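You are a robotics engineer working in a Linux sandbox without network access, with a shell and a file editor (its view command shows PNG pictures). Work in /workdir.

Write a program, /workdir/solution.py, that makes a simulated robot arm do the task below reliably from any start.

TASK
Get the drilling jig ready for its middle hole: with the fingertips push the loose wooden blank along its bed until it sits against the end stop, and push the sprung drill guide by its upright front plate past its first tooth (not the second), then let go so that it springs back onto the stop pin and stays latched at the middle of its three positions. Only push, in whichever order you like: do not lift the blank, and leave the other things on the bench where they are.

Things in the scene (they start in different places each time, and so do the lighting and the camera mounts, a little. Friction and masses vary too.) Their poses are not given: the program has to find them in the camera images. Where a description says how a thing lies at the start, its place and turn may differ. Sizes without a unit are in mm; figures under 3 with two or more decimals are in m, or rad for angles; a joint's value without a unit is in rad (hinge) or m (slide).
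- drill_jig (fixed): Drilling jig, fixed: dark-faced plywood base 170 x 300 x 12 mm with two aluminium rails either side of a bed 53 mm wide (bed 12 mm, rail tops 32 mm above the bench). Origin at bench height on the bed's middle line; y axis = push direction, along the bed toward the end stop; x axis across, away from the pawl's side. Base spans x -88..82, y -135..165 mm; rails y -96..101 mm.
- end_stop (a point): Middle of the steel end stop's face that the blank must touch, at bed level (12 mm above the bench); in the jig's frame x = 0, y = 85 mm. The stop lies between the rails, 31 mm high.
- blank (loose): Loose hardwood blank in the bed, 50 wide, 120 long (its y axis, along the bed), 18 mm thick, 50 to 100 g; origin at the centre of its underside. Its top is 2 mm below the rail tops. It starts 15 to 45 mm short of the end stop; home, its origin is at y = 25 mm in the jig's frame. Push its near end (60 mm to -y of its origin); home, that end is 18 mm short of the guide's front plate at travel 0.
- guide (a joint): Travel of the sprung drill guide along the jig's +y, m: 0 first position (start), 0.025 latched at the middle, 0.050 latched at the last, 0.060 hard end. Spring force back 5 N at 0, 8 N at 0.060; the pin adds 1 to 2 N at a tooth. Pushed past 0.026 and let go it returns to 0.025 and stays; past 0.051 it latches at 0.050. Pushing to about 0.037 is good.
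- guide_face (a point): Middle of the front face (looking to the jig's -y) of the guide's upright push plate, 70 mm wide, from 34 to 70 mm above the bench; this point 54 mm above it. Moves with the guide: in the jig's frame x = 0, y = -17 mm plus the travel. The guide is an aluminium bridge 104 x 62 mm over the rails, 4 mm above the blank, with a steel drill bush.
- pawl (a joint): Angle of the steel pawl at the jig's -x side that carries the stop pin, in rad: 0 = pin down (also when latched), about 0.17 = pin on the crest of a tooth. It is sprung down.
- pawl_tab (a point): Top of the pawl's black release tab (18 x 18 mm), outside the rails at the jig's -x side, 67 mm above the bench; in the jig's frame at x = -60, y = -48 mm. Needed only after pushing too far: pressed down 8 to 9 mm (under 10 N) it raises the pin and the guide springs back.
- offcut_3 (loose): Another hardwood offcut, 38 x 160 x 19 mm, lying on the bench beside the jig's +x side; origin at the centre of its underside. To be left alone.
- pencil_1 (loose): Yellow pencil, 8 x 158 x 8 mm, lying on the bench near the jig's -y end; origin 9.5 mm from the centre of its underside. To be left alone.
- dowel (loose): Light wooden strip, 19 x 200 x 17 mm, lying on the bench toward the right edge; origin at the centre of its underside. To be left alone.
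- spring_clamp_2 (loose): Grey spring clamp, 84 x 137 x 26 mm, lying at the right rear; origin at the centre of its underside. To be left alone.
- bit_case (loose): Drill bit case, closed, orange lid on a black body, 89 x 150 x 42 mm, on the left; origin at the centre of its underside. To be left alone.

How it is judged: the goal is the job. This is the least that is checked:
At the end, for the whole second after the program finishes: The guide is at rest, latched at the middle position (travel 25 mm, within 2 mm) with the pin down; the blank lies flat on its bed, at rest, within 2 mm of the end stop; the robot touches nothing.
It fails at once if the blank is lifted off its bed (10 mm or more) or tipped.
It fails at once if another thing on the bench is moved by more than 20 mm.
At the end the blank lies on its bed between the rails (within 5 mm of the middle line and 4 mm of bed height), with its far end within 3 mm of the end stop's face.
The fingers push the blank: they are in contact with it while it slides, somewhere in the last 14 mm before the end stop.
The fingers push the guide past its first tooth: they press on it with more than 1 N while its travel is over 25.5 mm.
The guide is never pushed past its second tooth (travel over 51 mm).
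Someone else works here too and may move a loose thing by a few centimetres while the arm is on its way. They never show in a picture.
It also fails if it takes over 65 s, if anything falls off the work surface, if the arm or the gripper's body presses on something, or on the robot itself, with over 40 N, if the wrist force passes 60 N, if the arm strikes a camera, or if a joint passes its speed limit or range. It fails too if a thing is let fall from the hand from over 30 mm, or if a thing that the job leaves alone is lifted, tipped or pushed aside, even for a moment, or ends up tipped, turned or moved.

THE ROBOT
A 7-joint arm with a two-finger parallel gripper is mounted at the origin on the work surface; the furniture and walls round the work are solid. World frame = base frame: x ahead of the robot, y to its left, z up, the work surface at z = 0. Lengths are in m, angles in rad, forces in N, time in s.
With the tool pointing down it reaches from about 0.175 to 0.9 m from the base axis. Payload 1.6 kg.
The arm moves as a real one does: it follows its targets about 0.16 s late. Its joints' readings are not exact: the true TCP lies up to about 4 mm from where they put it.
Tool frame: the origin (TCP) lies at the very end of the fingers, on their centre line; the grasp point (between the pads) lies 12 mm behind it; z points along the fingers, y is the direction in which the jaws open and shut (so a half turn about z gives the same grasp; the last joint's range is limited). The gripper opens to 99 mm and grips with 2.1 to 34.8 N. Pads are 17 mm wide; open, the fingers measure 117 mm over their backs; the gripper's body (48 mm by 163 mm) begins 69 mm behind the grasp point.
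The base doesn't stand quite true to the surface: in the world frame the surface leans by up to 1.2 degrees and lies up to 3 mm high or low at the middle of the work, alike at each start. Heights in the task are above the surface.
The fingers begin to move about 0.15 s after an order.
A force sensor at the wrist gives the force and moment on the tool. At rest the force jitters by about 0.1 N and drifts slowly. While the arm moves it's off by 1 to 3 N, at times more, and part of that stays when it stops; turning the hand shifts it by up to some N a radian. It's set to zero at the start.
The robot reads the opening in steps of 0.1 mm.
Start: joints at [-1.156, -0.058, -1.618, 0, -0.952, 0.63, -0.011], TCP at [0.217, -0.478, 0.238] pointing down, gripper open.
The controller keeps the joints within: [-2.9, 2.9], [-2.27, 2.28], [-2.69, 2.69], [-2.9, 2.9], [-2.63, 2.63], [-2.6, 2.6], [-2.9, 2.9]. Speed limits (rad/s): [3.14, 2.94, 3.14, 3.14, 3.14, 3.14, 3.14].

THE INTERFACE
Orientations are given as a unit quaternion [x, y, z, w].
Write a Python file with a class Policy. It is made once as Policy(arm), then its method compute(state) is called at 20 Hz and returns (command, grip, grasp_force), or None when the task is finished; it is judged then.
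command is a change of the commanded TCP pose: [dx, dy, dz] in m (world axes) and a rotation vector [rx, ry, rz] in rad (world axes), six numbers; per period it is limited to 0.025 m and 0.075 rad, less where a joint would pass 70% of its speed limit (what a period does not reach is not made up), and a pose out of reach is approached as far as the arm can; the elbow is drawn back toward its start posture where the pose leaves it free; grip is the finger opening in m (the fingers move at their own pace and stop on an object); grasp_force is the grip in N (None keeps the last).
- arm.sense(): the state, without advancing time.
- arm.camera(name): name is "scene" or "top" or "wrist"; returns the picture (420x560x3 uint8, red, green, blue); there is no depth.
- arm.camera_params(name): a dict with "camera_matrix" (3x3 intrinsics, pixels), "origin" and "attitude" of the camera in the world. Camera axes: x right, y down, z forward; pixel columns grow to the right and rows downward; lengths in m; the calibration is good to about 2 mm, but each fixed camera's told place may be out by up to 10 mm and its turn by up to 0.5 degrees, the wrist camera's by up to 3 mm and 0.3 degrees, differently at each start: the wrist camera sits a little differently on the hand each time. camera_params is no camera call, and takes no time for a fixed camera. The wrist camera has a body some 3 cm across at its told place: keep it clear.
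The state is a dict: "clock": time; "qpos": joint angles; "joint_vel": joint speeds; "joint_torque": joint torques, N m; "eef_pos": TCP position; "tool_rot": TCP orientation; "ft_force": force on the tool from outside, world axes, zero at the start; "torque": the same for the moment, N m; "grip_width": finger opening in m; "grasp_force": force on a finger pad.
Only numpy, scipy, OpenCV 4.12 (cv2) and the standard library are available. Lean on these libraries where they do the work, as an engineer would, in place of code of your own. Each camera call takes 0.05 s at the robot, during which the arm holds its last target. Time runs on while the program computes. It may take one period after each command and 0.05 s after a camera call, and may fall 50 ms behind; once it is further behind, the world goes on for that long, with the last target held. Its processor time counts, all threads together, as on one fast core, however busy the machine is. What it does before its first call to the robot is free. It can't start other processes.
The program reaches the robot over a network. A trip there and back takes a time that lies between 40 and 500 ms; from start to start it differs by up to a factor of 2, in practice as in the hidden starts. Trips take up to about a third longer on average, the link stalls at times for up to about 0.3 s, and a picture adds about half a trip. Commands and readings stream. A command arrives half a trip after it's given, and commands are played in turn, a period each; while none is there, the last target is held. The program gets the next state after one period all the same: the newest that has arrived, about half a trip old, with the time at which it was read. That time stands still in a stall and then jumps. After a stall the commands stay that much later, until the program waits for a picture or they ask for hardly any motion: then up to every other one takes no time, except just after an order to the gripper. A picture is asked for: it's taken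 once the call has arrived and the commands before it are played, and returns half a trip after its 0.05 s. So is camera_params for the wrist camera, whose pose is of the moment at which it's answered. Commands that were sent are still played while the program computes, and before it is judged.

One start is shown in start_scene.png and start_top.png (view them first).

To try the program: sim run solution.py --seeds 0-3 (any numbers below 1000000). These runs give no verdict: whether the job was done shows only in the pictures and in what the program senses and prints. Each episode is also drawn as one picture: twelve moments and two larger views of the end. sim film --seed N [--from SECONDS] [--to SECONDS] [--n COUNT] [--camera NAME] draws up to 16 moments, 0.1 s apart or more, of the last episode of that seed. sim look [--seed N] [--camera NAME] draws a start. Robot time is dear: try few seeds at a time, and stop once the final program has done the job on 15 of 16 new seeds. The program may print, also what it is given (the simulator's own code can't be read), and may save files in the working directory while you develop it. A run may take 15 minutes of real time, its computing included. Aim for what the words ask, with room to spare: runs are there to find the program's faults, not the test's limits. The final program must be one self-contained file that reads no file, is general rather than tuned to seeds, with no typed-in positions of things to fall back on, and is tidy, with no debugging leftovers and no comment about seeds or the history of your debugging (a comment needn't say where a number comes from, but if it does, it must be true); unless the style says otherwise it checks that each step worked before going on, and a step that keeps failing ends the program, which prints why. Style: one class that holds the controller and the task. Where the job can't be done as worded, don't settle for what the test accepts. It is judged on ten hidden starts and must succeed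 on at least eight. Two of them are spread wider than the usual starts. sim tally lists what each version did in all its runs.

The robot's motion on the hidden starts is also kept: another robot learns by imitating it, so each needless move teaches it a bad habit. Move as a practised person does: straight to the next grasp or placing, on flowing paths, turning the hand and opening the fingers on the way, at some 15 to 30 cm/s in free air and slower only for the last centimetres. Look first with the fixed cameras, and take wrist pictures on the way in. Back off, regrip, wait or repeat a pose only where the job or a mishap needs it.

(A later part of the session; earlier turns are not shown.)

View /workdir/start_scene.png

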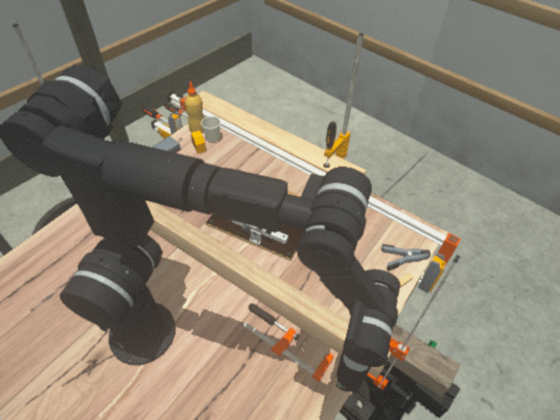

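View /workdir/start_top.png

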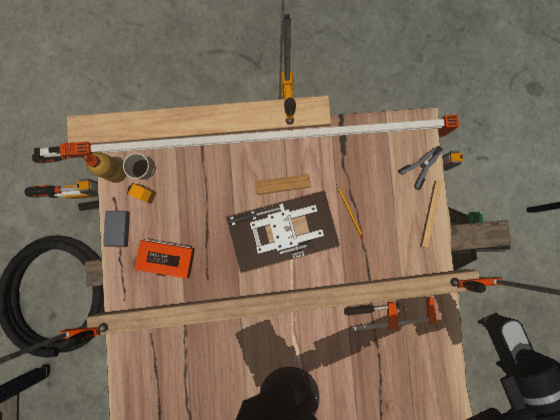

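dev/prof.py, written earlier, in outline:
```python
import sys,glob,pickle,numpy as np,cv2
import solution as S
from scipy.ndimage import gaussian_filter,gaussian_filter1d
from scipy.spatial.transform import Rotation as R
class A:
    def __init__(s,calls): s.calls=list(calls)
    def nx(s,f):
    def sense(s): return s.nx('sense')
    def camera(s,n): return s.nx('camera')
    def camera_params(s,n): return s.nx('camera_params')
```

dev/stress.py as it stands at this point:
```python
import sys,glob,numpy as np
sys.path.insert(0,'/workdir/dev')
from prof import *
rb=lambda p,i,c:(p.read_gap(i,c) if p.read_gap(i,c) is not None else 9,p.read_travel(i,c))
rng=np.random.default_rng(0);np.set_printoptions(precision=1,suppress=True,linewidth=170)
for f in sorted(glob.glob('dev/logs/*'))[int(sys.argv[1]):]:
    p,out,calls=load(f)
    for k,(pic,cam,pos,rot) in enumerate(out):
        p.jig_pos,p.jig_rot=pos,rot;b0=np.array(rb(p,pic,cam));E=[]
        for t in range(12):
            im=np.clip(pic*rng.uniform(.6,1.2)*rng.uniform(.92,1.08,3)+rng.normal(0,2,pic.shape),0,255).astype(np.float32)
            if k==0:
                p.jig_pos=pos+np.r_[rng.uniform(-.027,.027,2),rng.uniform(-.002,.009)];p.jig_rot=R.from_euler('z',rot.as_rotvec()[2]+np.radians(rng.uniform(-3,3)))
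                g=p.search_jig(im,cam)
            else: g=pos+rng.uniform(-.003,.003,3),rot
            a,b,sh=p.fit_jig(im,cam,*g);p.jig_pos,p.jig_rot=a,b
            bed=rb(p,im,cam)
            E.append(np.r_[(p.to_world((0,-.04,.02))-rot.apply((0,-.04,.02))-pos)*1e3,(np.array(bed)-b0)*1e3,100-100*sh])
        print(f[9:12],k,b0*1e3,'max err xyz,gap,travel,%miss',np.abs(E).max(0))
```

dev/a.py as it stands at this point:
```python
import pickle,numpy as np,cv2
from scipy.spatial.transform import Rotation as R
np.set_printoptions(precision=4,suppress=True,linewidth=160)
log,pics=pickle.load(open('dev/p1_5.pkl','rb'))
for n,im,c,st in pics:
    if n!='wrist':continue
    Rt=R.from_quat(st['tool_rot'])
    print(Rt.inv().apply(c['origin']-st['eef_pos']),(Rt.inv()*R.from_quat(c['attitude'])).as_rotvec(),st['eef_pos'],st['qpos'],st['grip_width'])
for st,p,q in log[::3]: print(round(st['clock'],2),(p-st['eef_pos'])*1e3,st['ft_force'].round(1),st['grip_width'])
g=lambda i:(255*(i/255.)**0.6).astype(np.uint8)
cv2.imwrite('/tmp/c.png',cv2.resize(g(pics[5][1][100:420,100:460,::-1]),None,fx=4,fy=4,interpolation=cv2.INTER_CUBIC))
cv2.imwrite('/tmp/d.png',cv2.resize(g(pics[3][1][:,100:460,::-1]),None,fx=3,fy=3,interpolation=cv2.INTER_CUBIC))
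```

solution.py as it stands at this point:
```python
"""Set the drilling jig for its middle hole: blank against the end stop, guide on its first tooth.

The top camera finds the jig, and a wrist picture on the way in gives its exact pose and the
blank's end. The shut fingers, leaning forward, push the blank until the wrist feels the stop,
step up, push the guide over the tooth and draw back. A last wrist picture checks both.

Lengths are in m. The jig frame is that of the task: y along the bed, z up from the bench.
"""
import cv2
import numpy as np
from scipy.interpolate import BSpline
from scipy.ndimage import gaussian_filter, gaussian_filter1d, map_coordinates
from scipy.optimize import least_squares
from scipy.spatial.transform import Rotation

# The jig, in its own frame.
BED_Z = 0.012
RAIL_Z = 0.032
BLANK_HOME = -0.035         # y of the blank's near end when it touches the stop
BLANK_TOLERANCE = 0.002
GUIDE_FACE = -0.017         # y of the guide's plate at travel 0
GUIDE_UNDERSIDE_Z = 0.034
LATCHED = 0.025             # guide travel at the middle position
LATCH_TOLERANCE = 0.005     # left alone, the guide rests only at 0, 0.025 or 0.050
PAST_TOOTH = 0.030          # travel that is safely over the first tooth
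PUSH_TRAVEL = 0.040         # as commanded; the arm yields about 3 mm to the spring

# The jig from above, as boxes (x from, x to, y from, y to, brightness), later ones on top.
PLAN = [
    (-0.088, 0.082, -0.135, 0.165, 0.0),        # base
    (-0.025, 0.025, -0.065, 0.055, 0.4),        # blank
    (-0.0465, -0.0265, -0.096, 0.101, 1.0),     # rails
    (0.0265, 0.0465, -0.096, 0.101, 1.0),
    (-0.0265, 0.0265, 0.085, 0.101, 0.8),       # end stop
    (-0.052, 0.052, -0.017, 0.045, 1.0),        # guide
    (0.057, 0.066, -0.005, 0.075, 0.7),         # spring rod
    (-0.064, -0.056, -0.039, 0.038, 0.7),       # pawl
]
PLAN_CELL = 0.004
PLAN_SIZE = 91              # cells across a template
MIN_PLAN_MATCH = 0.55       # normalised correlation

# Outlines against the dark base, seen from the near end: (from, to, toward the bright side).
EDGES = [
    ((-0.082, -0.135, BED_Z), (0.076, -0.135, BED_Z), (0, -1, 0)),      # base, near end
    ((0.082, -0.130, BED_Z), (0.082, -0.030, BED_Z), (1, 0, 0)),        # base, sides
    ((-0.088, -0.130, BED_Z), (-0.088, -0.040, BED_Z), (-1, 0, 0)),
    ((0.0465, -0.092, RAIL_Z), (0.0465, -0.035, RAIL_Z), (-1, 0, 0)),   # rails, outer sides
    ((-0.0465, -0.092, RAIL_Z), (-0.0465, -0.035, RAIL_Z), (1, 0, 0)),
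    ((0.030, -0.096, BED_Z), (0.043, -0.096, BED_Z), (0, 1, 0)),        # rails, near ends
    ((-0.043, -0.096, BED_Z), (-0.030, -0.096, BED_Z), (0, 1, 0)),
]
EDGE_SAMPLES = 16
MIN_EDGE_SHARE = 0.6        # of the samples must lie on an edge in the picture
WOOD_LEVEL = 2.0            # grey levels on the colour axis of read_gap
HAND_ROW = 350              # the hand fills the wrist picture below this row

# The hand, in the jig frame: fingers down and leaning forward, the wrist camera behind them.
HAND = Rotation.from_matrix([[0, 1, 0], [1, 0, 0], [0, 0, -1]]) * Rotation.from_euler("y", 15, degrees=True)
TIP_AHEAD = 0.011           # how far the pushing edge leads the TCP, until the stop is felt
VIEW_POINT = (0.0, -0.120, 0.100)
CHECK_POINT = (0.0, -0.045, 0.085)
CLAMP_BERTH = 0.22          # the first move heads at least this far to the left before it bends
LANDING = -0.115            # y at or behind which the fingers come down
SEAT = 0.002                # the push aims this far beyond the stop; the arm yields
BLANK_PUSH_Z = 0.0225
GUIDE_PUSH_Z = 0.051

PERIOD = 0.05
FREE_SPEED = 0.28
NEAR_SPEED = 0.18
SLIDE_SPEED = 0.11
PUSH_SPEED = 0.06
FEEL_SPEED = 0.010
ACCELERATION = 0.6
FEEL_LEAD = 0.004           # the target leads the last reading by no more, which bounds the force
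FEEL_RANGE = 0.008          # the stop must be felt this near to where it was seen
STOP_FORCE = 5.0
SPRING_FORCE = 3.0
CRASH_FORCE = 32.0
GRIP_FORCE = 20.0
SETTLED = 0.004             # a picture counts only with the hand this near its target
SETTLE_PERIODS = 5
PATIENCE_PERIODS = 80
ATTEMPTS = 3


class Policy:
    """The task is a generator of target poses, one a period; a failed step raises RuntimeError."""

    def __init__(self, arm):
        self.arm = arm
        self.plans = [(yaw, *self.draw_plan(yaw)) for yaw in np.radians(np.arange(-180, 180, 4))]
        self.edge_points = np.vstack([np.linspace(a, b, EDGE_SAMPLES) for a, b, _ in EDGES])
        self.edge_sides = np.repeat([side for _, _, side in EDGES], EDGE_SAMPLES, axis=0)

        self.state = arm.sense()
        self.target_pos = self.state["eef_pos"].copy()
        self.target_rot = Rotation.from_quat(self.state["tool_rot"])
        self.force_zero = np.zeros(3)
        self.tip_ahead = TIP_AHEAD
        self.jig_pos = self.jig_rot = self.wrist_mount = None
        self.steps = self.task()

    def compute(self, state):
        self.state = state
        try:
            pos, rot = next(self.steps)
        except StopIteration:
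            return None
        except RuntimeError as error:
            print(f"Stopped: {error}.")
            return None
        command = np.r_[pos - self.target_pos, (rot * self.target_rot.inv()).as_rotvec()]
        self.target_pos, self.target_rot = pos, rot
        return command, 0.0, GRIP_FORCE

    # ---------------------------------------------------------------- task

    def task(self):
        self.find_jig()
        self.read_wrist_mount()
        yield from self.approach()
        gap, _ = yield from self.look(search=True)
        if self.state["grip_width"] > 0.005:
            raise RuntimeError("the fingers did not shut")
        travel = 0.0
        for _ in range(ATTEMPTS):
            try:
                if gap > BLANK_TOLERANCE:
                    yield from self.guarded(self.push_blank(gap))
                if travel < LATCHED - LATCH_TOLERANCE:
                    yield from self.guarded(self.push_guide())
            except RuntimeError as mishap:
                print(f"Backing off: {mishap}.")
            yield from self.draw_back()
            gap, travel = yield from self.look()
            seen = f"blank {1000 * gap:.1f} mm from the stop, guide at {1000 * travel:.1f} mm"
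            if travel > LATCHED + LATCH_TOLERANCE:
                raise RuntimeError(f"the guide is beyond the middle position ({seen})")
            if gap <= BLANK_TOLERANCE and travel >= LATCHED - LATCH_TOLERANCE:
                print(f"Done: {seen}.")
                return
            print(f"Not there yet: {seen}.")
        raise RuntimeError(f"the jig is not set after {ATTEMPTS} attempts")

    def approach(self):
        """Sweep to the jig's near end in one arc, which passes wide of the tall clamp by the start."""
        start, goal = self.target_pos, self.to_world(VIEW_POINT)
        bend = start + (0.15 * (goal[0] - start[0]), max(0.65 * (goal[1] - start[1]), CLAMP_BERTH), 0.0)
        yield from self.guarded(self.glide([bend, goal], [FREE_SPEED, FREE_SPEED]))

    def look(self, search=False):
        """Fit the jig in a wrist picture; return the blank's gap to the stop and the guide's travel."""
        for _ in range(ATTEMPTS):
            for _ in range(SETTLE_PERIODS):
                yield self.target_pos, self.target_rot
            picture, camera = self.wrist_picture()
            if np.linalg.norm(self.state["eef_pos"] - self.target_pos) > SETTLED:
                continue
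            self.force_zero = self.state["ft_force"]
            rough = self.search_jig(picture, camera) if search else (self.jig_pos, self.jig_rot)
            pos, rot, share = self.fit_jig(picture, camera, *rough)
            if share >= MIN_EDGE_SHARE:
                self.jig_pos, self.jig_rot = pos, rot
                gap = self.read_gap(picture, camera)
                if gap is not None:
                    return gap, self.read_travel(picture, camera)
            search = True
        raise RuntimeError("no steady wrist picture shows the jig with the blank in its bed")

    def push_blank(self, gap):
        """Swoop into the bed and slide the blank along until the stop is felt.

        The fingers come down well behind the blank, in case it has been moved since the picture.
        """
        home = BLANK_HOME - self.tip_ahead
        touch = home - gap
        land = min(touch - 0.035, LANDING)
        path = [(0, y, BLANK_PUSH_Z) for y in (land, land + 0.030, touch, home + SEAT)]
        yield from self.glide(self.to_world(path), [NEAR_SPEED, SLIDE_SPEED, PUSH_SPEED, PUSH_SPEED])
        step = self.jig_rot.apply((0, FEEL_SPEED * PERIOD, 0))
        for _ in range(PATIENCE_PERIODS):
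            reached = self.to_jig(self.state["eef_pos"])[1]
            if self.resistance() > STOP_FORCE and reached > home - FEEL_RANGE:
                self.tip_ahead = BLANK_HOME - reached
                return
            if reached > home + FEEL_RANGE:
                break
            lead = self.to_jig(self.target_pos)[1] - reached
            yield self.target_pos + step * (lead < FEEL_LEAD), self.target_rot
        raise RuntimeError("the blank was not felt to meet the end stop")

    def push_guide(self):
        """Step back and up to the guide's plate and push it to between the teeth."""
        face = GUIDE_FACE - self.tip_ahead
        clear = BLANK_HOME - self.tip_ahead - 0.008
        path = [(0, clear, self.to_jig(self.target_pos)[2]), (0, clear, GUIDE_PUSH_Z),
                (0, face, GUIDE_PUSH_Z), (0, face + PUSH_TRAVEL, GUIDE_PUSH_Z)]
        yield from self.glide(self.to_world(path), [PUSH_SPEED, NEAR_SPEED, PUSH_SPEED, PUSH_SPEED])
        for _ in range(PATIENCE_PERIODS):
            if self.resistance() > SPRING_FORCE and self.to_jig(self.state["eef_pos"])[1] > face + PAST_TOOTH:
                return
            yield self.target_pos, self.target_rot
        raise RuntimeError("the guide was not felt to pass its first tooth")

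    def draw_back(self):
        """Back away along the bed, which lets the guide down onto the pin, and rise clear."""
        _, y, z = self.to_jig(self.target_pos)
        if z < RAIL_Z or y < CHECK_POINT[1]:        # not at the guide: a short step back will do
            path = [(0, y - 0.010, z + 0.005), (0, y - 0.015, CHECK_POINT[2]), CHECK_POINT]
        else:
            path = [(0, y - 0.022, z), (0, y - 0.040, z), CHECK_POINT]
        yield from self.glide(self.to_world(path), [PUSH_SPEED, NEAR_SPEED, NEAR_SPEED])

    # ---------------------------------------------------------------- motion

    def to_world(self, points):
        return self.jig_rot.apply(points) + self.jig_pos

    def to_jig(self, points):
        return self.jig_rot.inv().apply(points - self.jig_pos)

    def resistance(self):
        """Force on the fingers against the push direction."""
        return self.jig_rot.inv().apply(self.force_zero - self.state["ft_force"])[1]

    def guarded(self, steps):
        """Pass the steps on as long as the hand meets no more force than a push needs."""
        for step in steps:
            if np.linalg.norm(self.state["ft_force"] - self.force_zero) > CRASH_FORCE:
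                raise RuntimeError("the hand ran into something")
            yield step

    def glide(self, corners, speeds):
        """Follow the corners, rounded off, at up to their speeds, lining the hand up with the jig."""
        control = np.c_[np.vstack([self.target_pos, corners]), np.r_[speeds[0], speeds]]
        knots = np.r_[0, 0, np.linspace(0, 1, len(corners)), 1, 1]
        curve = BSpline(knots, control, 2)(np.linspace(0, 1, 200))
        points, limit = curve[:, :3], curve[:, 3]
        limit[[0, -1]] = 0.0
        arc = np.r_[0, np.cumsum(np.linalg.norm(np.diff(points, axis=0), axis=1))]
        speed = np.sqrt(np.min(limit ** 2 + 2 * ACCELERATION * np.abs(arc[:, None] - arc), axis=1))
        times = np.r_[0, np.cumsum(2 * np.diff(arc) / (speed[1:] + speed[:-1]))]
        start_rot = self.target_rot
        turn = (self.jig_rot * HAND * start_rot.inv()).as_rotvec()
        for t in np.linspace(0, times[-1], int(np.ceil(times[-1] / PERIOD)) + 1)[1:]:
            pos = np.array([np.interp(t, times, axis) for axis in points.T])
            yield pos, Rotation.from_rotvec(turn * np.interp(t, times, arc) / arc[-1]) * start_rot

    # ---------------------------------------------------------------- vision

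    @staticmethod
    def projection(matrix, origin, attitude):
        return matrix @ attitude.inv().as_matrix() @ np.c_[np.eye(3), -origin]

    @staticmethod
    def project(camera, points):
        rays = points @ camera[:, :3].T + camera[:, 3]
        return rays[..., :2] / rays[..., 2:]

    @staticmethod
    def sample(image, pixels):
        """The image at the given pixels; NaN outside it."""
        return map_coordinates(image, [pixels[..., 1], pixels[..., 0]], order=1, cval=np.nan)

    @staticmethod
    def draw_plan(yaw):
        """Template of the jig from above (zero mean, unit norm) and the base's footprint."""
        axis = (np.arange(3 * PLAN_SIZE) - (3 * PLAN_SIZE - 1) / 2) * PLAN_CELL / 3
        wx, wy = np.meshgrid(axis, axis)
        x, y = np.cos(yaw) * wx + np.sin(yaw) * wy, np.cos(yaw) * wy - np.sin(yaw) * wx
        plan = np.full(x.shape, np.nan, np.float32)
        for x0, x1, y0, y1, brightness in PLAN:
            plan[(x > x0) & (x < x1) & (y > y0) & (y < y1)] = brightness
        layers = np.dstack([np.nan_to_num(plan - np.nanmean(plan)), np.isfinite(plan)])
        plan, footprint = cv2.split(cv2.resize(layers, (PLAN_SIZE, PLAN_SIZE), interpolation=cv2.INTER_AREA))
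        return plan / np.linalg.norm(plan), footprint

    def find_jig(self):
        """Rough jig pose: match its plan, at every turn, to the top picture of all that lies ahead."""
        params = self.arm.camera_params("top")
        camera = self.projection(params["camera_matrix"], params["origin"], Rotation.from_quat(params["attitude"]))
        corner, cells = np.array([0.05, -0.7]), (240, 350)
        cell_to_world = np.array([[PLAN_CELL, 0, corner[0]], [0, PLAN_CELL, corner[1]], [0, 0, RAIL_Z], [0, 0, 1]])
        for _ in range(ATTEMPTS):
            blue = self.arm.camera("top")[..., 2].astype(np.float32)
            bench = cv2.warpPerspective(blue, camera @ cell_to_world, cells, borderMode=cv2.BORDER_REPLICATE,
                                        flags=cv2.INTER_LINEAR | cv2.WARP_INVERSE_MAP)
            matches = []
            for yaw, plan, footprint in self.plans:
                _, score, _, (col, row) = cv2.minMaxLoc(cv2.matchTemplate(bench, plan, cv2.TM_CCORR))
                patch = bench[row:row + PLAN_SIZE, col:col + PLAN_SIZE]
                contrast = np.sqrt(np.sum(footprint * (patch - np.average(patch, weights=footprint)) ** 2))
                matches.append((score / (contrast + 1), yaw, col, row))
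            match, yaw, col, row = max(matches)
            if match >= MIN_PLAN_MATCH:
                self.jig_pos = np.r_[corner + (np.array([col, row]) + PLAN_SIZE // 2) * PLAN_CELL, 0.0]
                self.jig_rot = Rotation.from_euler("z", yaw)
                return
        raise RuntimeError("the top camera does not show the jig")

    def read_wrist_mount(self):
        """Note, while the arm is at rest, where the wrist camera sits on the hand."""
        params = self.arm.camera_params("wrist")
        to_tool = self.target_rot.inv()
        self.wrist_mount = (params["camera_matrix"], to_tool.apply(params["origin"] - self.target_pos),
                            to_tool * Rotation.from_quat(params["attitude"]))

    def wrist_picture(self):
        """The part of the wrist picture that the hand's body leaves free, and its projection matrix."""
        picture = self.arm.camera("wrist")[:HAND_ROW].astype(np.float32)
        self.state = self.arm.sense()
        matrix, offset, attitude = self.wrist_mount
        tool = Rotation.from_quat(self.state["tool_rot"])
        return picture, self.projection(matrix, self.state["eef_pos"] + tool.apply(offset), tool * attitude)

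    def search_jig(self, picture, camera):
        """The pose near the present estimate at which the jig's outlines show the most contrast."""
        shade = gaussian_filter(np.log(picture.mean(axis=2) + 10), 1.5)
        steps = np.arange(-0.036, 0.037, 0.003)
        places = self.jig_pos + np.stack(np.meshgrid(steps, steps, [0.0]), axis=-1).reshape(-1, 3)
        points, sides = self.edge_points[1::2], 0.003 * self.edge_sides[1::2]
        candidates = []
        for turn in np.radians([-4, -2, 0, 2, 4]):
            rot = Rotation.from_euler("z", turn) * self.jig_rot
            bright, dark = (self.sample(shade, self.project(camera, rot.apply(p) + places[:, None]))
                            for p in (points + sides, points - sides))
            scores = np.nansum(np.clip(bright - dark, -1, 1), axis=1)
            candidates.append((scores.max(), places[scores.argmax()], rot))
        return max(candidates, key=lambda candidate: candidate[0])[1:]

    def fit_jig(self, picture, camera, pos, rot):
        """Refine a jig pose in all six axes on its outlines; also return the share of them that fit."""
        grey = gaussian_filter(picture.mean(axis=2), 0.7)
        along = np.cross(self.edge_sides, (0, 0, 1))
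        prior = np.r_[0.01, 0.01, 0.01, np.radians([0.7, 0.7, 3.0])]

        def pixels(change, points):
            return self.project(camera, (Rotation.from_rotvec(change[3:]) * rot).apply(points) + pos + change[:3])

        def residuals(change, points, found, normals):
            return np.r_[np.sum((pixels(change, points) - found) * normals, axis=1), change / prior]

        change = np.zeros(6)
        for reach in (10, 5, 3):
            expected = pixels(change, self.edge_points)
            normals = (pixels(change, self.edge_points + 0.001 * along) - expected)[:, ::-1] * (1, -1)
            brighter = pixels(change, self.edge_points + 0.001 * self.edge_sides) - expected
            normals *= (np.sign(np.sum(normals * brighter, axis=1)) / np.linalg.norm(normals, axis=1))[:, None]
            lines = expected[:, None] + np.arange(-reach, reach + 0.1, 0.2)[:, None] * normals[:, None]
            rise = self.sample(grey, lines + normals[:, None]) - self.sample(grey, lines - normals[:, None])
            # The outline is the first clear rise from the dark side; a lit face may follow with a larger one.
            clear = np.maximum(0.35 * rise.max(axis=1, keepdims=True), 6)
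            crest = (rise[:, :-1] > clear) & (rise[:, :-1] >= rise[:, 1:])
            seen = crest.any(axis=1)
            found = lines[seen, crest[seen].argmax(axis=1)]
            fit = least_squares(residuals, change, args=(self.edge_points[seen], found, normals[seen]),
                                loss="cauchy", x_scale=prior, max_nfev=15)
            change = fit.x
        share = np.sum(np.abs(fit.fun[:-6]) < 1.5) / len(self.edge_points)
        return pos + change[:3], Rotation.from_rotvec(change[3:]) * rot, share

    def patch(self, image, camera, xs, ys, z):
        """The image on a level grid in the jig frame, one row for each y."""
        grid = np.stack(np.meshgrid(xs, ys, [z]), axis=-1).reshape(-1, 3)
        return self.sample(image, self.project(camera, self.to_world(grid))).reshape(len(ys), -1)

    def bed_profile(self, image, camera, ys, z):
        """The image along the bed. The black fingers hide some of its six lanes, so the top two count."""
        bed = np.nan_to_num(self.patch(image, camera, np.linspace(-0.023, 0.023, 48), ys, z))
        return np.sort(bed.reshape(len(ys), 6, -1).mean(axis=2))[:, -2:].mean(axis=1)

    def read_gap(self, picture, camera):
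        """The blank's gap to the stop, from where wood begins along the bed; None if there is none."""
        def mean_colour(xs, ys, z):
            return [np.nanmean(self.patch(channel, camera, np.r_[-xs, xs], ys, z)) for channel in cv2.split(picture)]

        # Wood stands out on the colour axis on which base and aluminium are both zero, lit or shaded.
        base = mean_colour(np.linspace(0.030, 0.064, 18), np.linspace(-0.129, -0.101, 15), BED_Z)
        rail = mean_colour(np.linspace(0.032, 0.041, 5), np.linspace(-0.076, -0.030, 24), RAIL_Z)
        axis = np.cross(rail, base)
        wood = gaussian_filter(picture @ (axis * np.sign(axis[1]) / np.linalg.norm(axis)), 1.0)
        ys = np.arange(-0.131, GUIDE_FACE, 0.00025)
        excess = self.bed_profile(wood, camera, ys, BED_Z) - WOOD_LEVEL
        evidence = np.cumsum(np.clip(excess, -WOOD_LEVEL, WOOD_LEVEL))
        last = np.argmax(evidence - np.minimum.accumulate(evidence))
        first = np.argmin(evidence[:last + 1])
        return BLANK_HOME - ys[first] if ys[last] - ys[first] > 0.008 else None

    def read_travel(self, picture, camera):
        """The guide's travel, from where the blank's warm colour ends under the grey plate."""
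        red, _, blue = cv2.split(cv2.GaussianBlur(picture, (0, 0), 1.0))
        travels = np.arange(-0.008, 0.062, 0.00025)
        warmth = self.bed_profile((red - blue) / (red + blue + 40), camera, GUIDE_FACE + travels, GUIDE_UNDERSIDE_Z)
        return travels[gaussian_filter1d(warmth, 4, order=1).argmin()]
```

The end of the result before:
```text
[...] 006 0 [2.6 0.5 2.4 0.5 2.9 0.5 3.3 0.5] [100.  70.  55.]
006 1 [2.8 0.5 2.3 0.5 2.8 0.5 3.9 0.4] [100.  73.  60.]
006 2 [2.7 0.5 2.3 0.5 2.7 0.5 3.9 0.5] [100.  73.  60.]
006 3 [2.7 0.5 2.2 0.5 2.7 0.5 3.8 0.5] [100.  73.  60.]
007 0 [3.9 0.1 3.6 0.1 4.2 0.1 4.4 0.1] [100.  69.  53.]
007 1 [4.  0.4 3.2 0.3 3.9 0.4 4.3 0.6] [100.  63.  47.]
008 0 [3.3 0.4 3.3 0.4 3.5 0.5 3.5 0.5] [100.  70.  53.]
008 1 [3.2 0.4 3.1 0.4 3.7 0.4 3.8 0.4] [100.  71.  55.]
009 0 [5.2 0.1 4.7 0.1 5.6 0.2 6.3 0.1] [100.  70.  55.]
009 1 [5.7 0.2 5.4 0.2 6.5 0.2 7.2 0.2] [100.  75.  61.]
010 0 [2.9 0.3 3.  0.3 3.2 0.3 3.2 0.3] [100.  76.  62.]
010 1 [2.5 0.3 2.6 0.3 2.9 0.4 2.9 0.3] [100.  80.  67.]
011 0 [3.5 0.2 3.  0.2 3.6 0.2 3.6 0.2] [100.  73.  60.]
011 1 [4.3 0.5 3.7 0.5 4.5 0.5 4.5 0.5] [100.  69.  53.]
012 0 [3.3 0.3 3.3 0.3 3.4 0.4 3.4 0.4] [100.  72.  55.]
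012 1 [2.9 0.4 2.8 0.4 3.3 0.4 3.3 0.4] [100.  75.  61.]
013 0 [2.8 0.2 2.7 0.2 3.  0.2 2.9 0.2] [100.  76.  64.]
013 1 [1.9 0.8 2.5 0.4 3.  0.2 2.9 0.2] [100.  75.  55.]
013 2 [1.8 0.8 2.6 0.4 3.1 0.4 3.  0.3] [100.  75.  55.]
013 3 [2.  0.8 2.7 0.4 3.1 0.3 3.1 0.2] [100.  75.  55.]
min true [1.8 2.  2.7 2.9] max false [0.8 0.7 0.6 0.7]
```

```bash
cd /workdir; python3 - <<'E'
s=open('solution.py').read()
i=s.index("    def patch(");j=s.index("    def read_travel(")
s=s[:i]+'''    def bed_steps(self, image, camera, ys, z):
        """How far the image steps up at each y along the bed, taken at height z."""
        grid = np.stack(np.meshgrid(np.linspace(-0.023, 0.023, 48), ys, [z]), axis=-1).reshape(-1, 3)
        bed = self.sample(gaussian_filter(image, 1.0), self.project(camera, self.to_world(grid)))
        # The black fingers hide some of six lanes along the bed, so the highest two count.
        lanes = np.nan_to_num(bed).reshape(len(ys), 6, -1).mean(axis=2)
        profile = np.sort(lanes)[:, -2:].mean(axis=1)
        sigma = 0.00125 / BED_SPACING
        return gaussian_filter1d(profile, sigma, order=1) * sigma * np.sqrt(2 * np.pi)

    def read_gap(self, picture, camera):
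        """The blank's gap to the stop, from where wood begins along the bed; None if it is not seen."""
        # Wood stands out on the colour axis on which the base and all greys are zero, lit or shaded.
        axis = np.cross(BASE_COLOUR, np.ones(3))
        wood = picture @ (axis * np.sign(axis[1]) / np.linalg.norm(axis))
        ys = np.arange(-0.131, BLANK_HOME + 0.004, BED_SPACING)
        peaks, _ = find_peaks(self.bed_steps(wood, camera, ys, BED_Z), height=WOOD_STEP)
        return BLANK_HOME - ys[peaks[0]] if len(peaks) else None

    def read_travel(self, picture, camera):
        """The guide's travel, from where the blank's warm colour ends under the grey plate."""
        red, _, blue = cv2.split(picture)
        travels = np.arange(-0.008, 0.062, BED_SPACING)
        steps = self.bed_steps((red - blue) / (red + blue + 40), camera, GUIDE_FACE + travels, GUIDE_UNDERSIDE_Z)
        return travels[steps.argmin()]
'''
s=s.replace("WOOD_LEVEL = 2.0            # grey levels on the colour axis of read_gap\n","BASE_COLOUR = (1.0, 0.73, 0.59)\nWOOD_STEP = 1.5             # grey levels from base to blank, at least, on the colour axis of read_gap\nBED_SPACING = 0.00025       # between samples along the bed\n")
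s=s.replace("from scipy.spatial","from scipy.signal import find_peaks\nfrom scipy.spatial")
open('solution.py','w').write(s)
E
sed -i 's/rng.uniform(.6,1.2)/rng.uniform(.7,1.2)/' dev/stress.py; python3 dev/stress.py 0
```

```text
000 0 [28.7  1. ] max err xyz,gap,travel,%miss [ 0.1  0.   0.1 16.8 15.   0. ]
000 1 [-0.5 25.5] max err xyz,gap,travel,%miss [   0.1    0.1    0.1 9000.5    0.    15.2]
001 0 [22.7  1. ] max err xyz,gap,travel,%miss [ 0.1  0.   0.1 17.   0.3  0. ]
001 1 [-0.8 26. ] max err xyz,gap,travel,%miss [ 0.1  0.1  0.1 92.8  0.5  1.8]
002 0 [33.2 15.5] max err xyz,gap,travel,%miss [ 0.   0.1  0.1  0.5 21.3  1.8]
002 1 [-0.8 25.3] max err xyz,gap,travel,%miss [   0.     0.     0.1 9000.8    0.3    0. ]
003 0 [26.2  0.3] max err xyz,gap,travel,%miss [ 0.1  0.1  0.1 14.   0.3  0. ]
003 1 [-0.  25.8] max err xyz,gap,travel,%miss [   0.1    0.1    0.1 9000.     0.3    0. ]
004 0 [21.5  5.8] max err xyz,gap,travel,%miss [ 0.   0.1  0.1  0.5 12.   0. ]
004 1 [-0.5 25.5] max err xyz,gap,travel,%miss [ 0.1  0.1  0.1 13.   0.3  0. ]
005 0 [31.5 -5.7] max err xyz,gap,travel,%miss [ 0.   0.1  0.1 15.5 16.3  0. ]
005 1 [31.5  0.5] max err xyz,gap,travel,%miss [   0.     0.     0.1 8968.5    0.3    0. ]
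005 2 [-0.5  0.8] max err xyz,gap,travel,%miss [   0.     0.     0.1 9000.5    0.3    0. ]
005 3 [-0.3 26. ] max err xyz,gap,travel,%miss [   0.     0.1    0.  9000.2    0.     1.8]
006 0 [33.2  0. ] max err xyz,gap,travel,%miss [ 0.   0.1  0.2 34.  23.5  0.9]
006 1 [33.5  1. ] max err xyz,gap,travel,%miss [0.  0.  0.1 0.3 0.3 0. ]
006 2 [-0.5  0.8] max err xyz,gap,travel,%miss [   0.     0.     0.  9000.5    0.3    0. ]
006 3 [-0.3 25.5] max err xyz,gap,travel,%miss [0.  0.  0.1 0.3 0.  0. ]
007 0 [33.  13.8] max err xyz,gap,travel,%miss [ 0.1  0.   0.1 15.8 15.3  1.8]
007 1 [-0.8 26.3] max err xyz,gap,travel,%miss [0.  0.  0.2 1.3 0.5 8.9]
008 0 [18.   0.5] max err xyz,gap,travel,%miss [ 0.1  0.1  0.2  0.5  0.5 10.7]
008 1 [-0.3 25.5] max err xyz,gap,travel,%miss [   0.     0.1    0.1 9000.2    0.3    0.9]
009 0 [43.7  0.8] max err xyz,gap,travel,%miss [   0.     0.     0.1 8956.2   24.3    0. ]
009 1 [-0.3 25.8] max err xyz,gap,travel,%miss [   0.     0.     0.1 9000.2    0.3    6.2]
010 0 [27.  -0.2] max err xyz,gap,travel,%miss [ 0.   0.1  0.1  0.5 27.5  0. ]
010 1 [-0.5 24.8] max err xyz,gap,travel,%miss [   0.     0.     0.  9000.5   29.3    0. ]
011 0 [16.5  1.3] max err xyz,gap,travel,%miss [ 0.1  0.1  0.2 17.5  0.8  0.9]
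011 1 [-0.5 25.5] max err xyz,gap,travel,%miss [   0.     0.1    0.2 9000.5    0.3    7.1]
012 0 [37.7  0.8] max err xyz,gap,travel,%miss [ 0.   0.   0.1 14.   0.5  8.9]
012 1 [-0.3 25.8] max err xyz,gap,travel,%miss [   0.     0.     0.1 9000.2    0.3    0.9]
013 0 [23.   0.3] max err xyz,gap,travel,%miss [   2.8   12.3    0.6 8977.     3.3   12.5]
013 1 [-0.5 24.8] max err xyz,gap,travel,%miss [   0.1    0.1    0.1 9000.5    0.3    1.8]
013 2 [-0.8 24.5] max err xyz,gap,travel,%miss [   0.1    0.1    0.1 9000.8    0.3    0. ]
013 3 [-0.5 24.5] max err xyz,gap,travel,%miss [   0.1    0.1    0.1 9000.5    0.5    0. ]
```

```bash
cd /workdir; python3 - <<'E'
s=open('solution.py').read()
i=s.index("# Outlines against");j=s.index("BASE_COLOUR =")
s=s[:i]+'''# Outlines against the dark base, seen from the near end: (from, to, toward the bright side, samples).
EDGES = [
    ((-0.082, -0.135, BED_Z), (0.076, -0.135, BED_Z), (0, -1, 0), 48),      # base, near end
    ((0.082, -0.130, BED_Z), (0.082, -0.030, BED_Z), (1, 0, 0), 16),        # base, sides
    ((-0.088, -0.130, BED_Z), (-0.088, -0.040, BED_Z), (-1, 0, 0), 16),
    ((0.0465, -0.092, RAIL_Z), (0.0465, -0.035, RAIL_Z), (-1, 0, 0), 16),   # rails, outer sides
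    ((-0.0465, -0.092, RAIL_Z), (-0.0465, -0.035, RAIL_Z), (1, 0, 0), 16),
    ((0.030, -0.096, BED_Z), (0.043, -0.096, BED_Z), (0, 1, 0), 10),        # rails, near ends
    ((-0.043, -0.096, BED_Z), (-0.030, -0.096, BED_Z), (0, 1, 0), 10),
]
MIN_EDGE_SHARE = 0.7        # of the samples in view must lie on an edge in the picture
'''+s[j:]
s=s.replace("np.linspace(a, b, EDGE_SAMPLES) for a, b, _ in EDGES])","np.linspace(a, b, count) for a, b, _, count in EDGES])")
s=s.replace("np.repeat([side for _, _, side in EDGES], EDGE_SAMPLES, axis=0)","np.vstack([[side] * count for _, _, side, count in EDGES])")
s=s.replace("""        share = np.sum(np.abs(fit.fun[:-6]) < 1.5) / len(self.edge_points)
""","""        in_view = np.isfinite(rise).all(axis=1).sum()
        share = np.sum(np.abs(fit.fun[:-6]) < 1.5) / max(in_view, len(self.edge_points) / 2)
""")
s=s.replace("BASE_COLOUR = (1.0, 0.73, 0.59)\n","BASE_COLOUR = (1.0, 0.72, 0.59)     # in white light\n")
s=s.replace("""        # Wood stands out on the colour axis on which the base and all greys are zero, lit or shaded.
        axis = np.cross(BASE_COLOUR, np.ones(3))
""","""        # Wood stands out on the colour axis on which base and aluminium are both zero, lit or shaded.
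        rail_tops = [(x, y, RAIL_Z) for x in (-0.04, -0.033, 0.033, 0.04) for y in np.linspace(-0.076, -0.030, 24)]
        pixels = self.project(camera, self.to_world(rail_tops))
        white = np.array([np.nanmean(self.sample(channel, pixels)) for channel in cv2.split(picture)])
        axis = np.cross(white * BASE_COLOUR, white)
""")
open('solution.py','w').write(s)
E
python3 dev/stress.py 0
```

```text
000 0 [29.  1.] max err xyz,gap,travel,%miss [ 0.1  0.   0.1 16.5 15.3  0. ]
000 1 [-0.5 25.5] max err xyz,gap,travel,%miss [0.  0.  0.2 0.3 0.3 1.2]
001 0 [23.  1.] max err xyz,gap,travel,%miss [0.  0.  0.1 0.3 0.3 0. ]
001 1 [-0.3 25.5] max err xyz,gap,travel,%miss [ 0.   0.   0.1 92.   0.3  0. ]
002 0 [33.5 15.5] max err xyz,gap,travel,%miss [ 0.   0.1  0.2  0.3 21.5  4.5]
002 1 [-0.3 24.8] max err xyz,gap,travel,%miss [0.  0.  0.1 0.3 0.3 0. ]
003 0 [26.2  0.3] max err xyz,gap,travel,%miss [0.  0.  0.1 0.3 0.3 0. ]
003 1 [-0.  25.5] max err xyz,gap,travel,%miss [0.  0.  0.1 0.5 0.3 0. ]
004 0 [21.5  5.8] max err xyz,gap,travel,%miss [ 0.   0.1  0.1  0.3 12.   0. ]
004 1 [-0.3 25.5] max err xyz,gap,travel,%miss [0.  0.  0.1 0.3 0.3 0.8]
005 0 [31.5 -5.7] max err xyz,gap,travel,%miss [ 0.   0.1  0.2 15.5 16.3  0. ]
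005 1 [31.7  0.5] max err xyz,gap,travel,%miss [0.  0.  0.1 0.3 0.3 0. ]
005 2 [-0.3  0.5] max err xyz,gap,travel,%miss [0.  0.  0.  0.  0.3 0. ]
005 3 [-0.  25.8] max err xyz,gap,travel,%miss [0.  0.  0.1 0.3 0.3 0. ]
006 0 [33.2  0. ] max err xyz,gap,travel,%miss [ 0.1  0.   0.2 13.3 23.3  1.5]
006 1 [33.5  0.8] max err xyz,gap,travel,%miss [0.  0.  0.1 0.3 0.  0. ]
006 2 [-0.3  0.8] max err xyz,gap,travel,%miss [0.  0.  0.1 0.3 0.3 0. ]
006 3 [-0.  25.5] max err xyz,gap,travel,%miss [0.  0.  0.1 0.3 0.3 0. ]
007 0 [33.2 13.8] max err xyz,gap,travel,%miss [ 0.   0.1  0.1  0.3 15.3  1.5]
007 1 [-0.3 25.8] max err xyz,gap,travel,%miss [0.  0.  0.1 0.5 0.3 0.8]
008 0 [18.   0.5] max err xyz,gap,travel,%miss [ 0.   0.1  0.1  0.5  0.5 10.6]
008 1 [-0.  25.3] max err xyz,gap,travel,%miss [0.  0.  0.1 0.3 0.3 0. ]
009 0 [43.7  0.8] max err xyz,gap,travel,%miss [ 0.   0.   0.1  0.3 24.5  0. ]
009 1 [-0.  25.8] max err xyz,gap,travel,%miss [0.1 0.  0.2 0.3 0.3 6.1]
010 0 [27.2  0. ] max err xyz,gap,travel,%miss [ 0.   0.1  0.1  0.3 27.3  0. ]
010 1 [-0.3 24.5] max err xyz,gap,travel,%miss [ 0.   0.   0.1  0.3 29.3  0. ]
011 0 [16.7  1. ] max err xyz,gap,travel,%miss [0.1 0.  0.2 0.5 0.5 1.5]
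011 1 [-0.3 25.5] max err xyz,gap,travel,%miss [0.1 0.  0.3 0.3 0.5 0. ]
012 0 [37.7  0.8] max err xyz,gap,travel,%miss [ 0.1  0.   0.1 13.3  0.5  7.6]
012 1 [-0.3 25.8] max err xyz,gap,travel,%miss [0.  0.  0.2 0.3 0.3 0.8]
013 0 [23.2  0.3] max err xyz,gap,travel,%miss [0.  0.  0.1 0.5 0.3 0. ]
013 1 [-0.3 24.5] max err xyz,gap,travel,%miss [0.1 0.  0.1 0.3 0.3 2.3]
013 2 [-0.5 24.5] max err xyz,gap,travel,%miss [0.  0.  0.1 0.3 0.3 0. ]
013 3 [-0.5 24.5] max err xyz,gap,travel,%miss [0.1 0.  0.  0.3 0.3 0. ]
```

```bash
cd /workdir; cat > dev/s2.py <<'E'
import sys,glob,numpy as np
sys.path.insert(0,'/workdir/dev')
from prof import *
np.set_printoptions(precision=2,suppress=True,linewidth=170)
rng=np.random.default_rng(1);n=bad=0
for f in sorted(glob.glob('dev/logs/*')):
    p,out,_=load(f)
    for k,(pic,cam,pos,rot) in enumerate(out[:2]):
        p.jig_pos,p.jig_rot=pos,rot;g0,t0=p.read_gap(pic,cam),p.read_travel(pic,cam)
        for t in range(20):
            a,c=rng.uniform(.7,1.2),rng.uniform(.92,1.08,3)
            im=np.clip(pic*a*c+rng.normal(0,2,pic.shape),0,255).astype(np.float32)
            g,tr=p.read_gap(im,cam),p.read_travel(im,cam);n+=1
            if g is None or abs(g-g0)>.0015 or (k and abs(tr-t0)>.0015): bad+=1;print(f[9:12],k,'gain %.2f'%a,c,np.array([g0,g or 9,t0,tr])*1e3)
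print(bad,n)
E
python3 dev/s2.py
```

```text
000 1 gain 1.14 [0.97 1.05 0.97] [-0.5  26.75 25.5  25.75]
003 1 gain 1.19 [1.04 0.97 1.01] [-0.  -0.  25.5  2.5]
007 1 gain 1.17 [0.95 1.05 0.97] [-0.25 25.75 25.75 25.75]
008 0 gain 1.07 [1.05 0.96 1.07] [18.    2.25  0.5   0.5 ]
008 0 gain 1.17 [1.04 0.92 1.08] [18.    2.25  0.5   0.5 ]
011 1 gain 1.19 [0.99 0.96 1.08] [  -0.25 9000.     25.5    25.5 ]
012 0 gain 1.18 [1.   0.94 1.07] [37.75 24.75  0.75  1.25]
012 0 gain 1.16 [1.   0.93 1.07] [37.75 24.5   0.75  1.  ]
8 560
```

```bash
cd /workdir; python3 - <<'E'
s=open('solution.py').read()
s=s.replace("        travel = 0.0\n","        seated = latched = False\n")
s=s.replace("                if gap > BLANK_TOLERANCE:\n","                if not seated:\n")
s=s.replace("                if travel < LATCHED - LATCH_TOLERANCE:\n","                if not latched:\n")
s=s.replace("            if gap <= BLANK_TOLERANCE and travel >= LATCHED - LATCH_TOLERANCE:\n","            seated, latched = gap <= BLANK_TOLERANCE, travel >= LATCHED - LATCH_TOLERANCE\n            if seated and latched:\n")
open('solution.py','w').write(s)
E
sed -n '/def task/,/def approach/p' solution.py; sim run solution.py --seeds 2000-2007 | grep -v printed
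```

```text
    def task(self):
        self.find_jig()
        self.read_wrist_mount()
        yield from self.approach()
        gap, _ = yield from self.look(search=True)
        if self.state["grip_width"] > 0.005:
            raise RuntimeError("the fingers did not shut")
        seated = latched = False
        for _ in range(ATTEMPTS):
            try:
                if not seated:
                    yield from self.guarded(self.push_blank(gap))
                if not latched:
                    yield from self.guarded(self.push_guide())
            except RuntimeError as mishap:
                print(f"Backing off: {mishap}.")
            yield from self.draw_back()
            gap, travel = yield from self.look()
            seen = f"blank {1000 * gap:.1f} mm from the stop, guide at {1000 * travel:.1f} mm"
            if travel > LATCHED + LATCH_TOLERANCE:
                raise RuntimeError(f"the guide is beyond the middle position ({seen})")
            seated, latched = gap <= BLANK_TOLERANCE, travel >= LATCHED - LATCH_TOLERANCE
            if seated and latched:
                print(f"Done: {seen}.")
                return
            print(f"Not there yet: {seen}.")
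        raise RuntimeError(f"the jig is not set after {ATTEMPTS} attempts")

    def approach(self):
seed 2000: ran (9.85 s, 0.07 s of it while the program computed)
  peaks (forces smoothed over 0.04 s; joint_speed as a share of its limit): {'wrist_N': 11.29, 'joint_speed': 0.22}
    Done: blank -0.5 mm from the stop, guide at 24.0 mm.
seed 2001: ran (10.22 s, 0.07 s of it while the program computed)
  peaks (forces smoothed over 0.04 s; joint_speed as a share of its limit): {'wrist_N': 10.82, 'joint_speed': 0.2}
    Done: blank -0.0 mm from the stop, guide at 25.5 mm.
seed 2002: ran (10.27 s, 0.07 s of it while the program computed)
  peaks (forces smoothed over 0.04 s; joint_speed as a share of its limit): {'wrist_N': 11.72, 'joint_speed': 0.26}
    Done: blank -0.3 mm from the stop, guide at 25.5 mm.
seed 2003: ran (10.34 s, 0.05 s of it while the program computed)
  peaks (forces smoothed over 0.04 s; joint_speed as a share of its limit): {'wrist_N': 11.24, 'joint_speed': 0.2}
    Done: blank -0.5 mm from the stop, guide at 24.8 mm.
seed 2004: ran (9.9 s, 0.16 s of it while the program computed)
  peaks (forces smoothed over 0.04 s; joint_speed as a share of its limit): {'wrist_N': 11.62, 'joint_speed': 0.23}
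    Done: blank -0.3 mm from the stop, guide at 25.5 mm.
seed 2005: ran (10.26 s)
  peaks (forces smoothed over 0.04 s; joint_speed as a share of its limit): {'wrist_N': 14.21, 'joint_speed': 0.24}
    Done: blank -0.3 mm from the stop, guide at 25.5 mm.
seed 2006: ran (10.19 s, 0.07 s of it while the program computed)
  peaks (forces smoothed over 0.04 s; joint_speed as a share of its limit): {'wrist_N': 11.17, 'joint_speed': 0.25}
    Done: blank -0.0 mm from the stop, guide at 25.5 mm.
seed 2007: ran (10.58 s, 0.07 s of it while the program computed)
  peaks (forces smoothed over 0.04 s; joint_speed as a share of its limit): {'wrist_N': 11.02, 'joint_speed': 0.2}
    Done: blank -0.3 mm from the stop, guide at 25.8 mm.
seed 2000 drawn, picture: /workdir/pics/film_33_2000.png
seed 2001 drawn, picture: /workdir/pics/film_33_2001.png
seed 2002 drawn, picture: /workdir/pics/film_33_2002.png
seed 2003 drawn, picture: /workdir/pics/film_33_2003.png
seed 2004 drawn, picture: /workdir/pics/film_33_2004.png
seed 2005 drawn, picture: /workdir/pics/film_33_2005.png
seed 2006 drawn, picture: /workdir/pics/film_33_2006.png
seed 2007 drawn, picture: /workdir/pics/film_33_2007.png
8 run
```

```bash
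cd /workdir; sim run solution.py --seeds 2008-2015 | grep -v -e printed -e drawn; python3 - <<'E'
import cv2,glob,numpy as np
W=[];T=[]
for s in range(2000,2016):
    im=cv2.imread(glob.glob(f'pics/film_*_{s}.png')[0])
    w=cv2.resize(im[760:1100,100:500],(200,170));t=cv2.resize(im[790:1010,780:1040],(200,170),interpolation=cv2.INTER_CUBIC)
    cv2.putText(w,str(s),(2,14),0,.5,(255,255,0));W.append(np.hstack([w,t]))
cv2.imwrite('/tmp/c.png',np.vstack([np.hstack(W[i:i+4]) for i in range(0,16,4)]))
E
sim tally
```

View /tmp/c.png

```text
seed 2008: ran (9.74 s, 0.07 s of it while the program computed)
  peaks (forces smoothed over 0.04 s; joint_speed as a share of its limit): {'wrist_N': 17.71, 'joint_speed': 0.29}
    Done: blank -0.0 mm from the stop, guide at 25.3 mm.
seed 2009: ran (10.15 s, 0.07 s of it while the program computed)
  peaks (forces smoothed over 0.04 s; joint_speed as a share of its limit): {'wrist_N': 22.38, 'joint_speed': 0.28}
    Done: blank -0.5 mm from the stop, guide at 25.8 mm.
seed 2010: ran (9.57 s, 0.08 s of it while the program computed)
  peaks (forces smoothed over 0.04 s; joint_speed as a share of its limit): {'wrist_N': 10.98, 'joint_speed': 0.25}
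    Done: blank -0.0 mm from the stop, guide at 24.8 mm.
seed 2011: ran (9.72 s, 0.07 s of it while the program computed)
  peaks (forces smoothed over 0.04 s; joint_speed as a share of its limit): {'wrist_N': 11.03, 'joint_speed': 0.2}
    Done: blank -0.3 mm from the stop, guide at 25.0 mm.
seed 2012: ran (9.92 s, 0.12 s of it while the program computed)
  peaks (forces smoothed over 0.04 s; joint_speed as a share of its limit): {'wrist_N': 10.66, 'joint_speed': 0.25}
    Done: blank -0.3 mm from the stop, guide at 25.3 mm.
seed 2013: ran (9.82 s, 0.07 s of it while the program computed)
  peaks (forces smoothed over 0.04 s; joint_speed as a share of its limit): {'wrist_N': 11.26, 'joint_speed': 0.2}
    Done: blank -0.3 mm from the stop, guide at 25.5 mm.
seed 2014: ran (10.68 s, 0.06 s of it while the program computed)
  peaks (forces smoothed over 0.04 s; joint_speed as a share of its limit): {'wrist_N': 10.8, 'joint_speed': 0.22}
    Done: blank -0.5 mm from the stop, guide at 24.8 mm.
seed 2015: ran (10.25 s, 0.08 s of it while the program computed)
  peaks (forces smoothed over 0.04 s; joint_speed as a share of its limit): {'wrist_N': 10.55, 'joint_speed': 0.21}
    Done: blank -0.5 mm from the stop, guide at 25.0 mm.
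8 run
version 1, dev/probe0.py: 1 runs, on seeds 0; peak wrist force 0 N, highest fall 0 mm, largest shift of a thing to be left alone 0 mm
version 2, dev/probe1.py: 1 runs, on seeds 0; peak wrist force 0 N, highest fall 0 mm, largest shift of a thing to be left alone 0 mm
version 3, dev/run.py: 1 runs, on seeds 0; peak wrist force 14 N, highest fall 0 mm, largest shift of a thing to be left alone 0 mm
version 4, dev/run.py: 4 runs, on seeds 1-4; peak wrist force 17 N, highest fall 0 mm, largest shift of a thing to be left alone 0 mm
version 5, dev/fault.py: 2 runs, on seeds 5-6; peak wrist force 16 N, highest fall 0 mm, largest shift of a thing to be left alone 0 mm
version 6, dev/run.py: 6 runs, on seeds 7-12; peak wrist force 15 N, highest fall 0 mm, largest shift of a thing to be left alone 0 mm
version 7, solution.py: 8 runs, on seeds 1000-1007; peak wrist force 16 N, highest fall 0 mm, largest shift of a thing to be left alone 0 mm
version 8, dev/run.py: 1 runs, on seeds 1003; peak wrist force 12 N, highest fall 0 mm, largest shift of a thing to be left alone 0 mm
version 9, dev/run.py: 1 runs, on seeds 1003; peak wrist force 12 N, highest fall 0 mm, largest shift of a thing to be left alone 0 mm
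version 10, solution.py as it stands: 16 runs, on seeds 2000-2015; peak wrist force 22 N, highest fall 0 mm, largest shift of a thing to be left alone 0 mm
```

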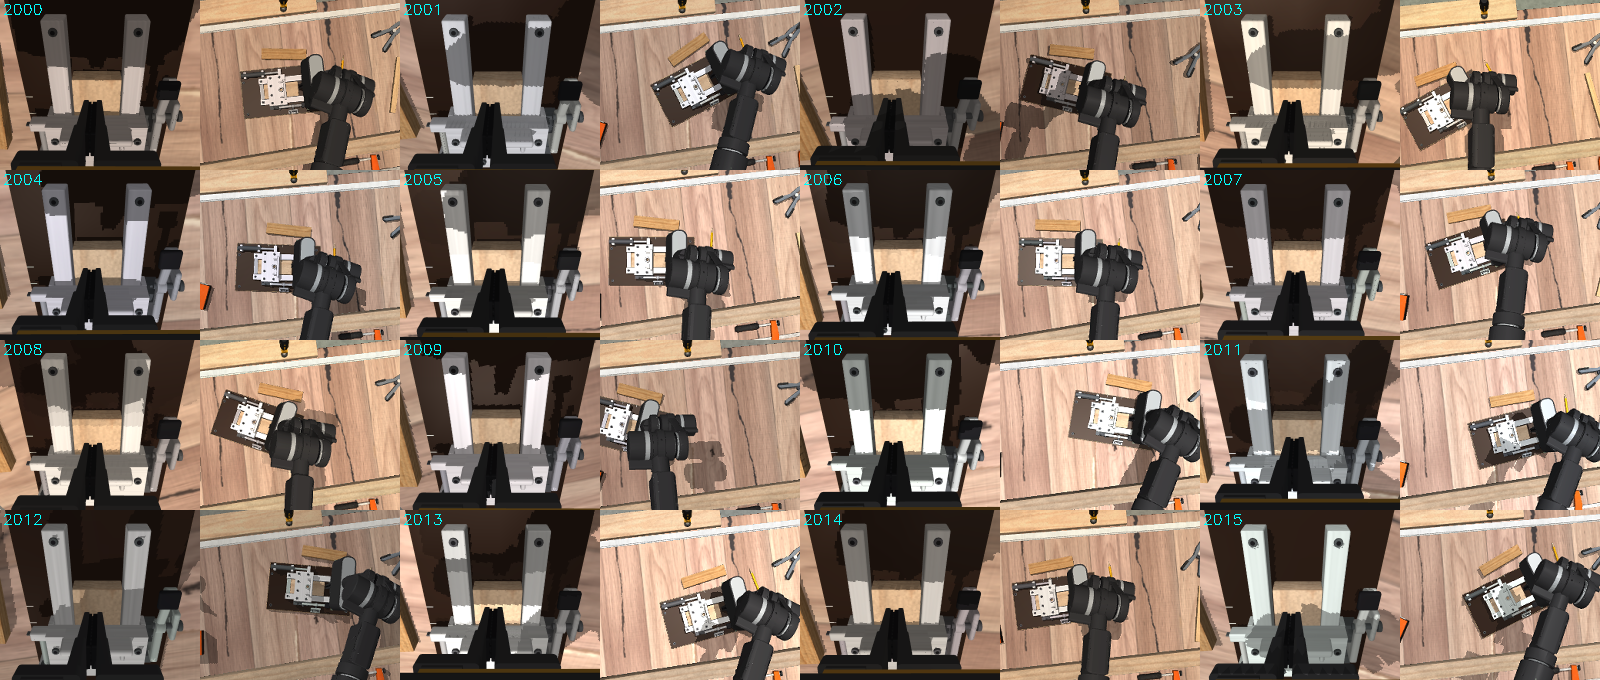

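```bash
cd /workdir; python3 - <<'E'
import ast,re
s=open('solution.py').read();t=ast.parse(s)
names=[n.targets[0].id for n in t.body if isinstance(n,ast.Assign)]+[a.asname or a.name for n in t.body if isinstance(n,(ast.Import,ast.ImportFrom)) for a in n.names]+[n.name for n in ast.walk(t) if isinstance(n,ast.FunctionDef)]
print('used once:',[n for n in names if len(re.findall(r'\b'+n+r'\b',s))<2],'| lines',s.count('\n'),'|',re.findall(r'seed|open\(|pickle',s))
E
```

```text
used once: ['__init__', 'compute'] | lines 395 | []
```

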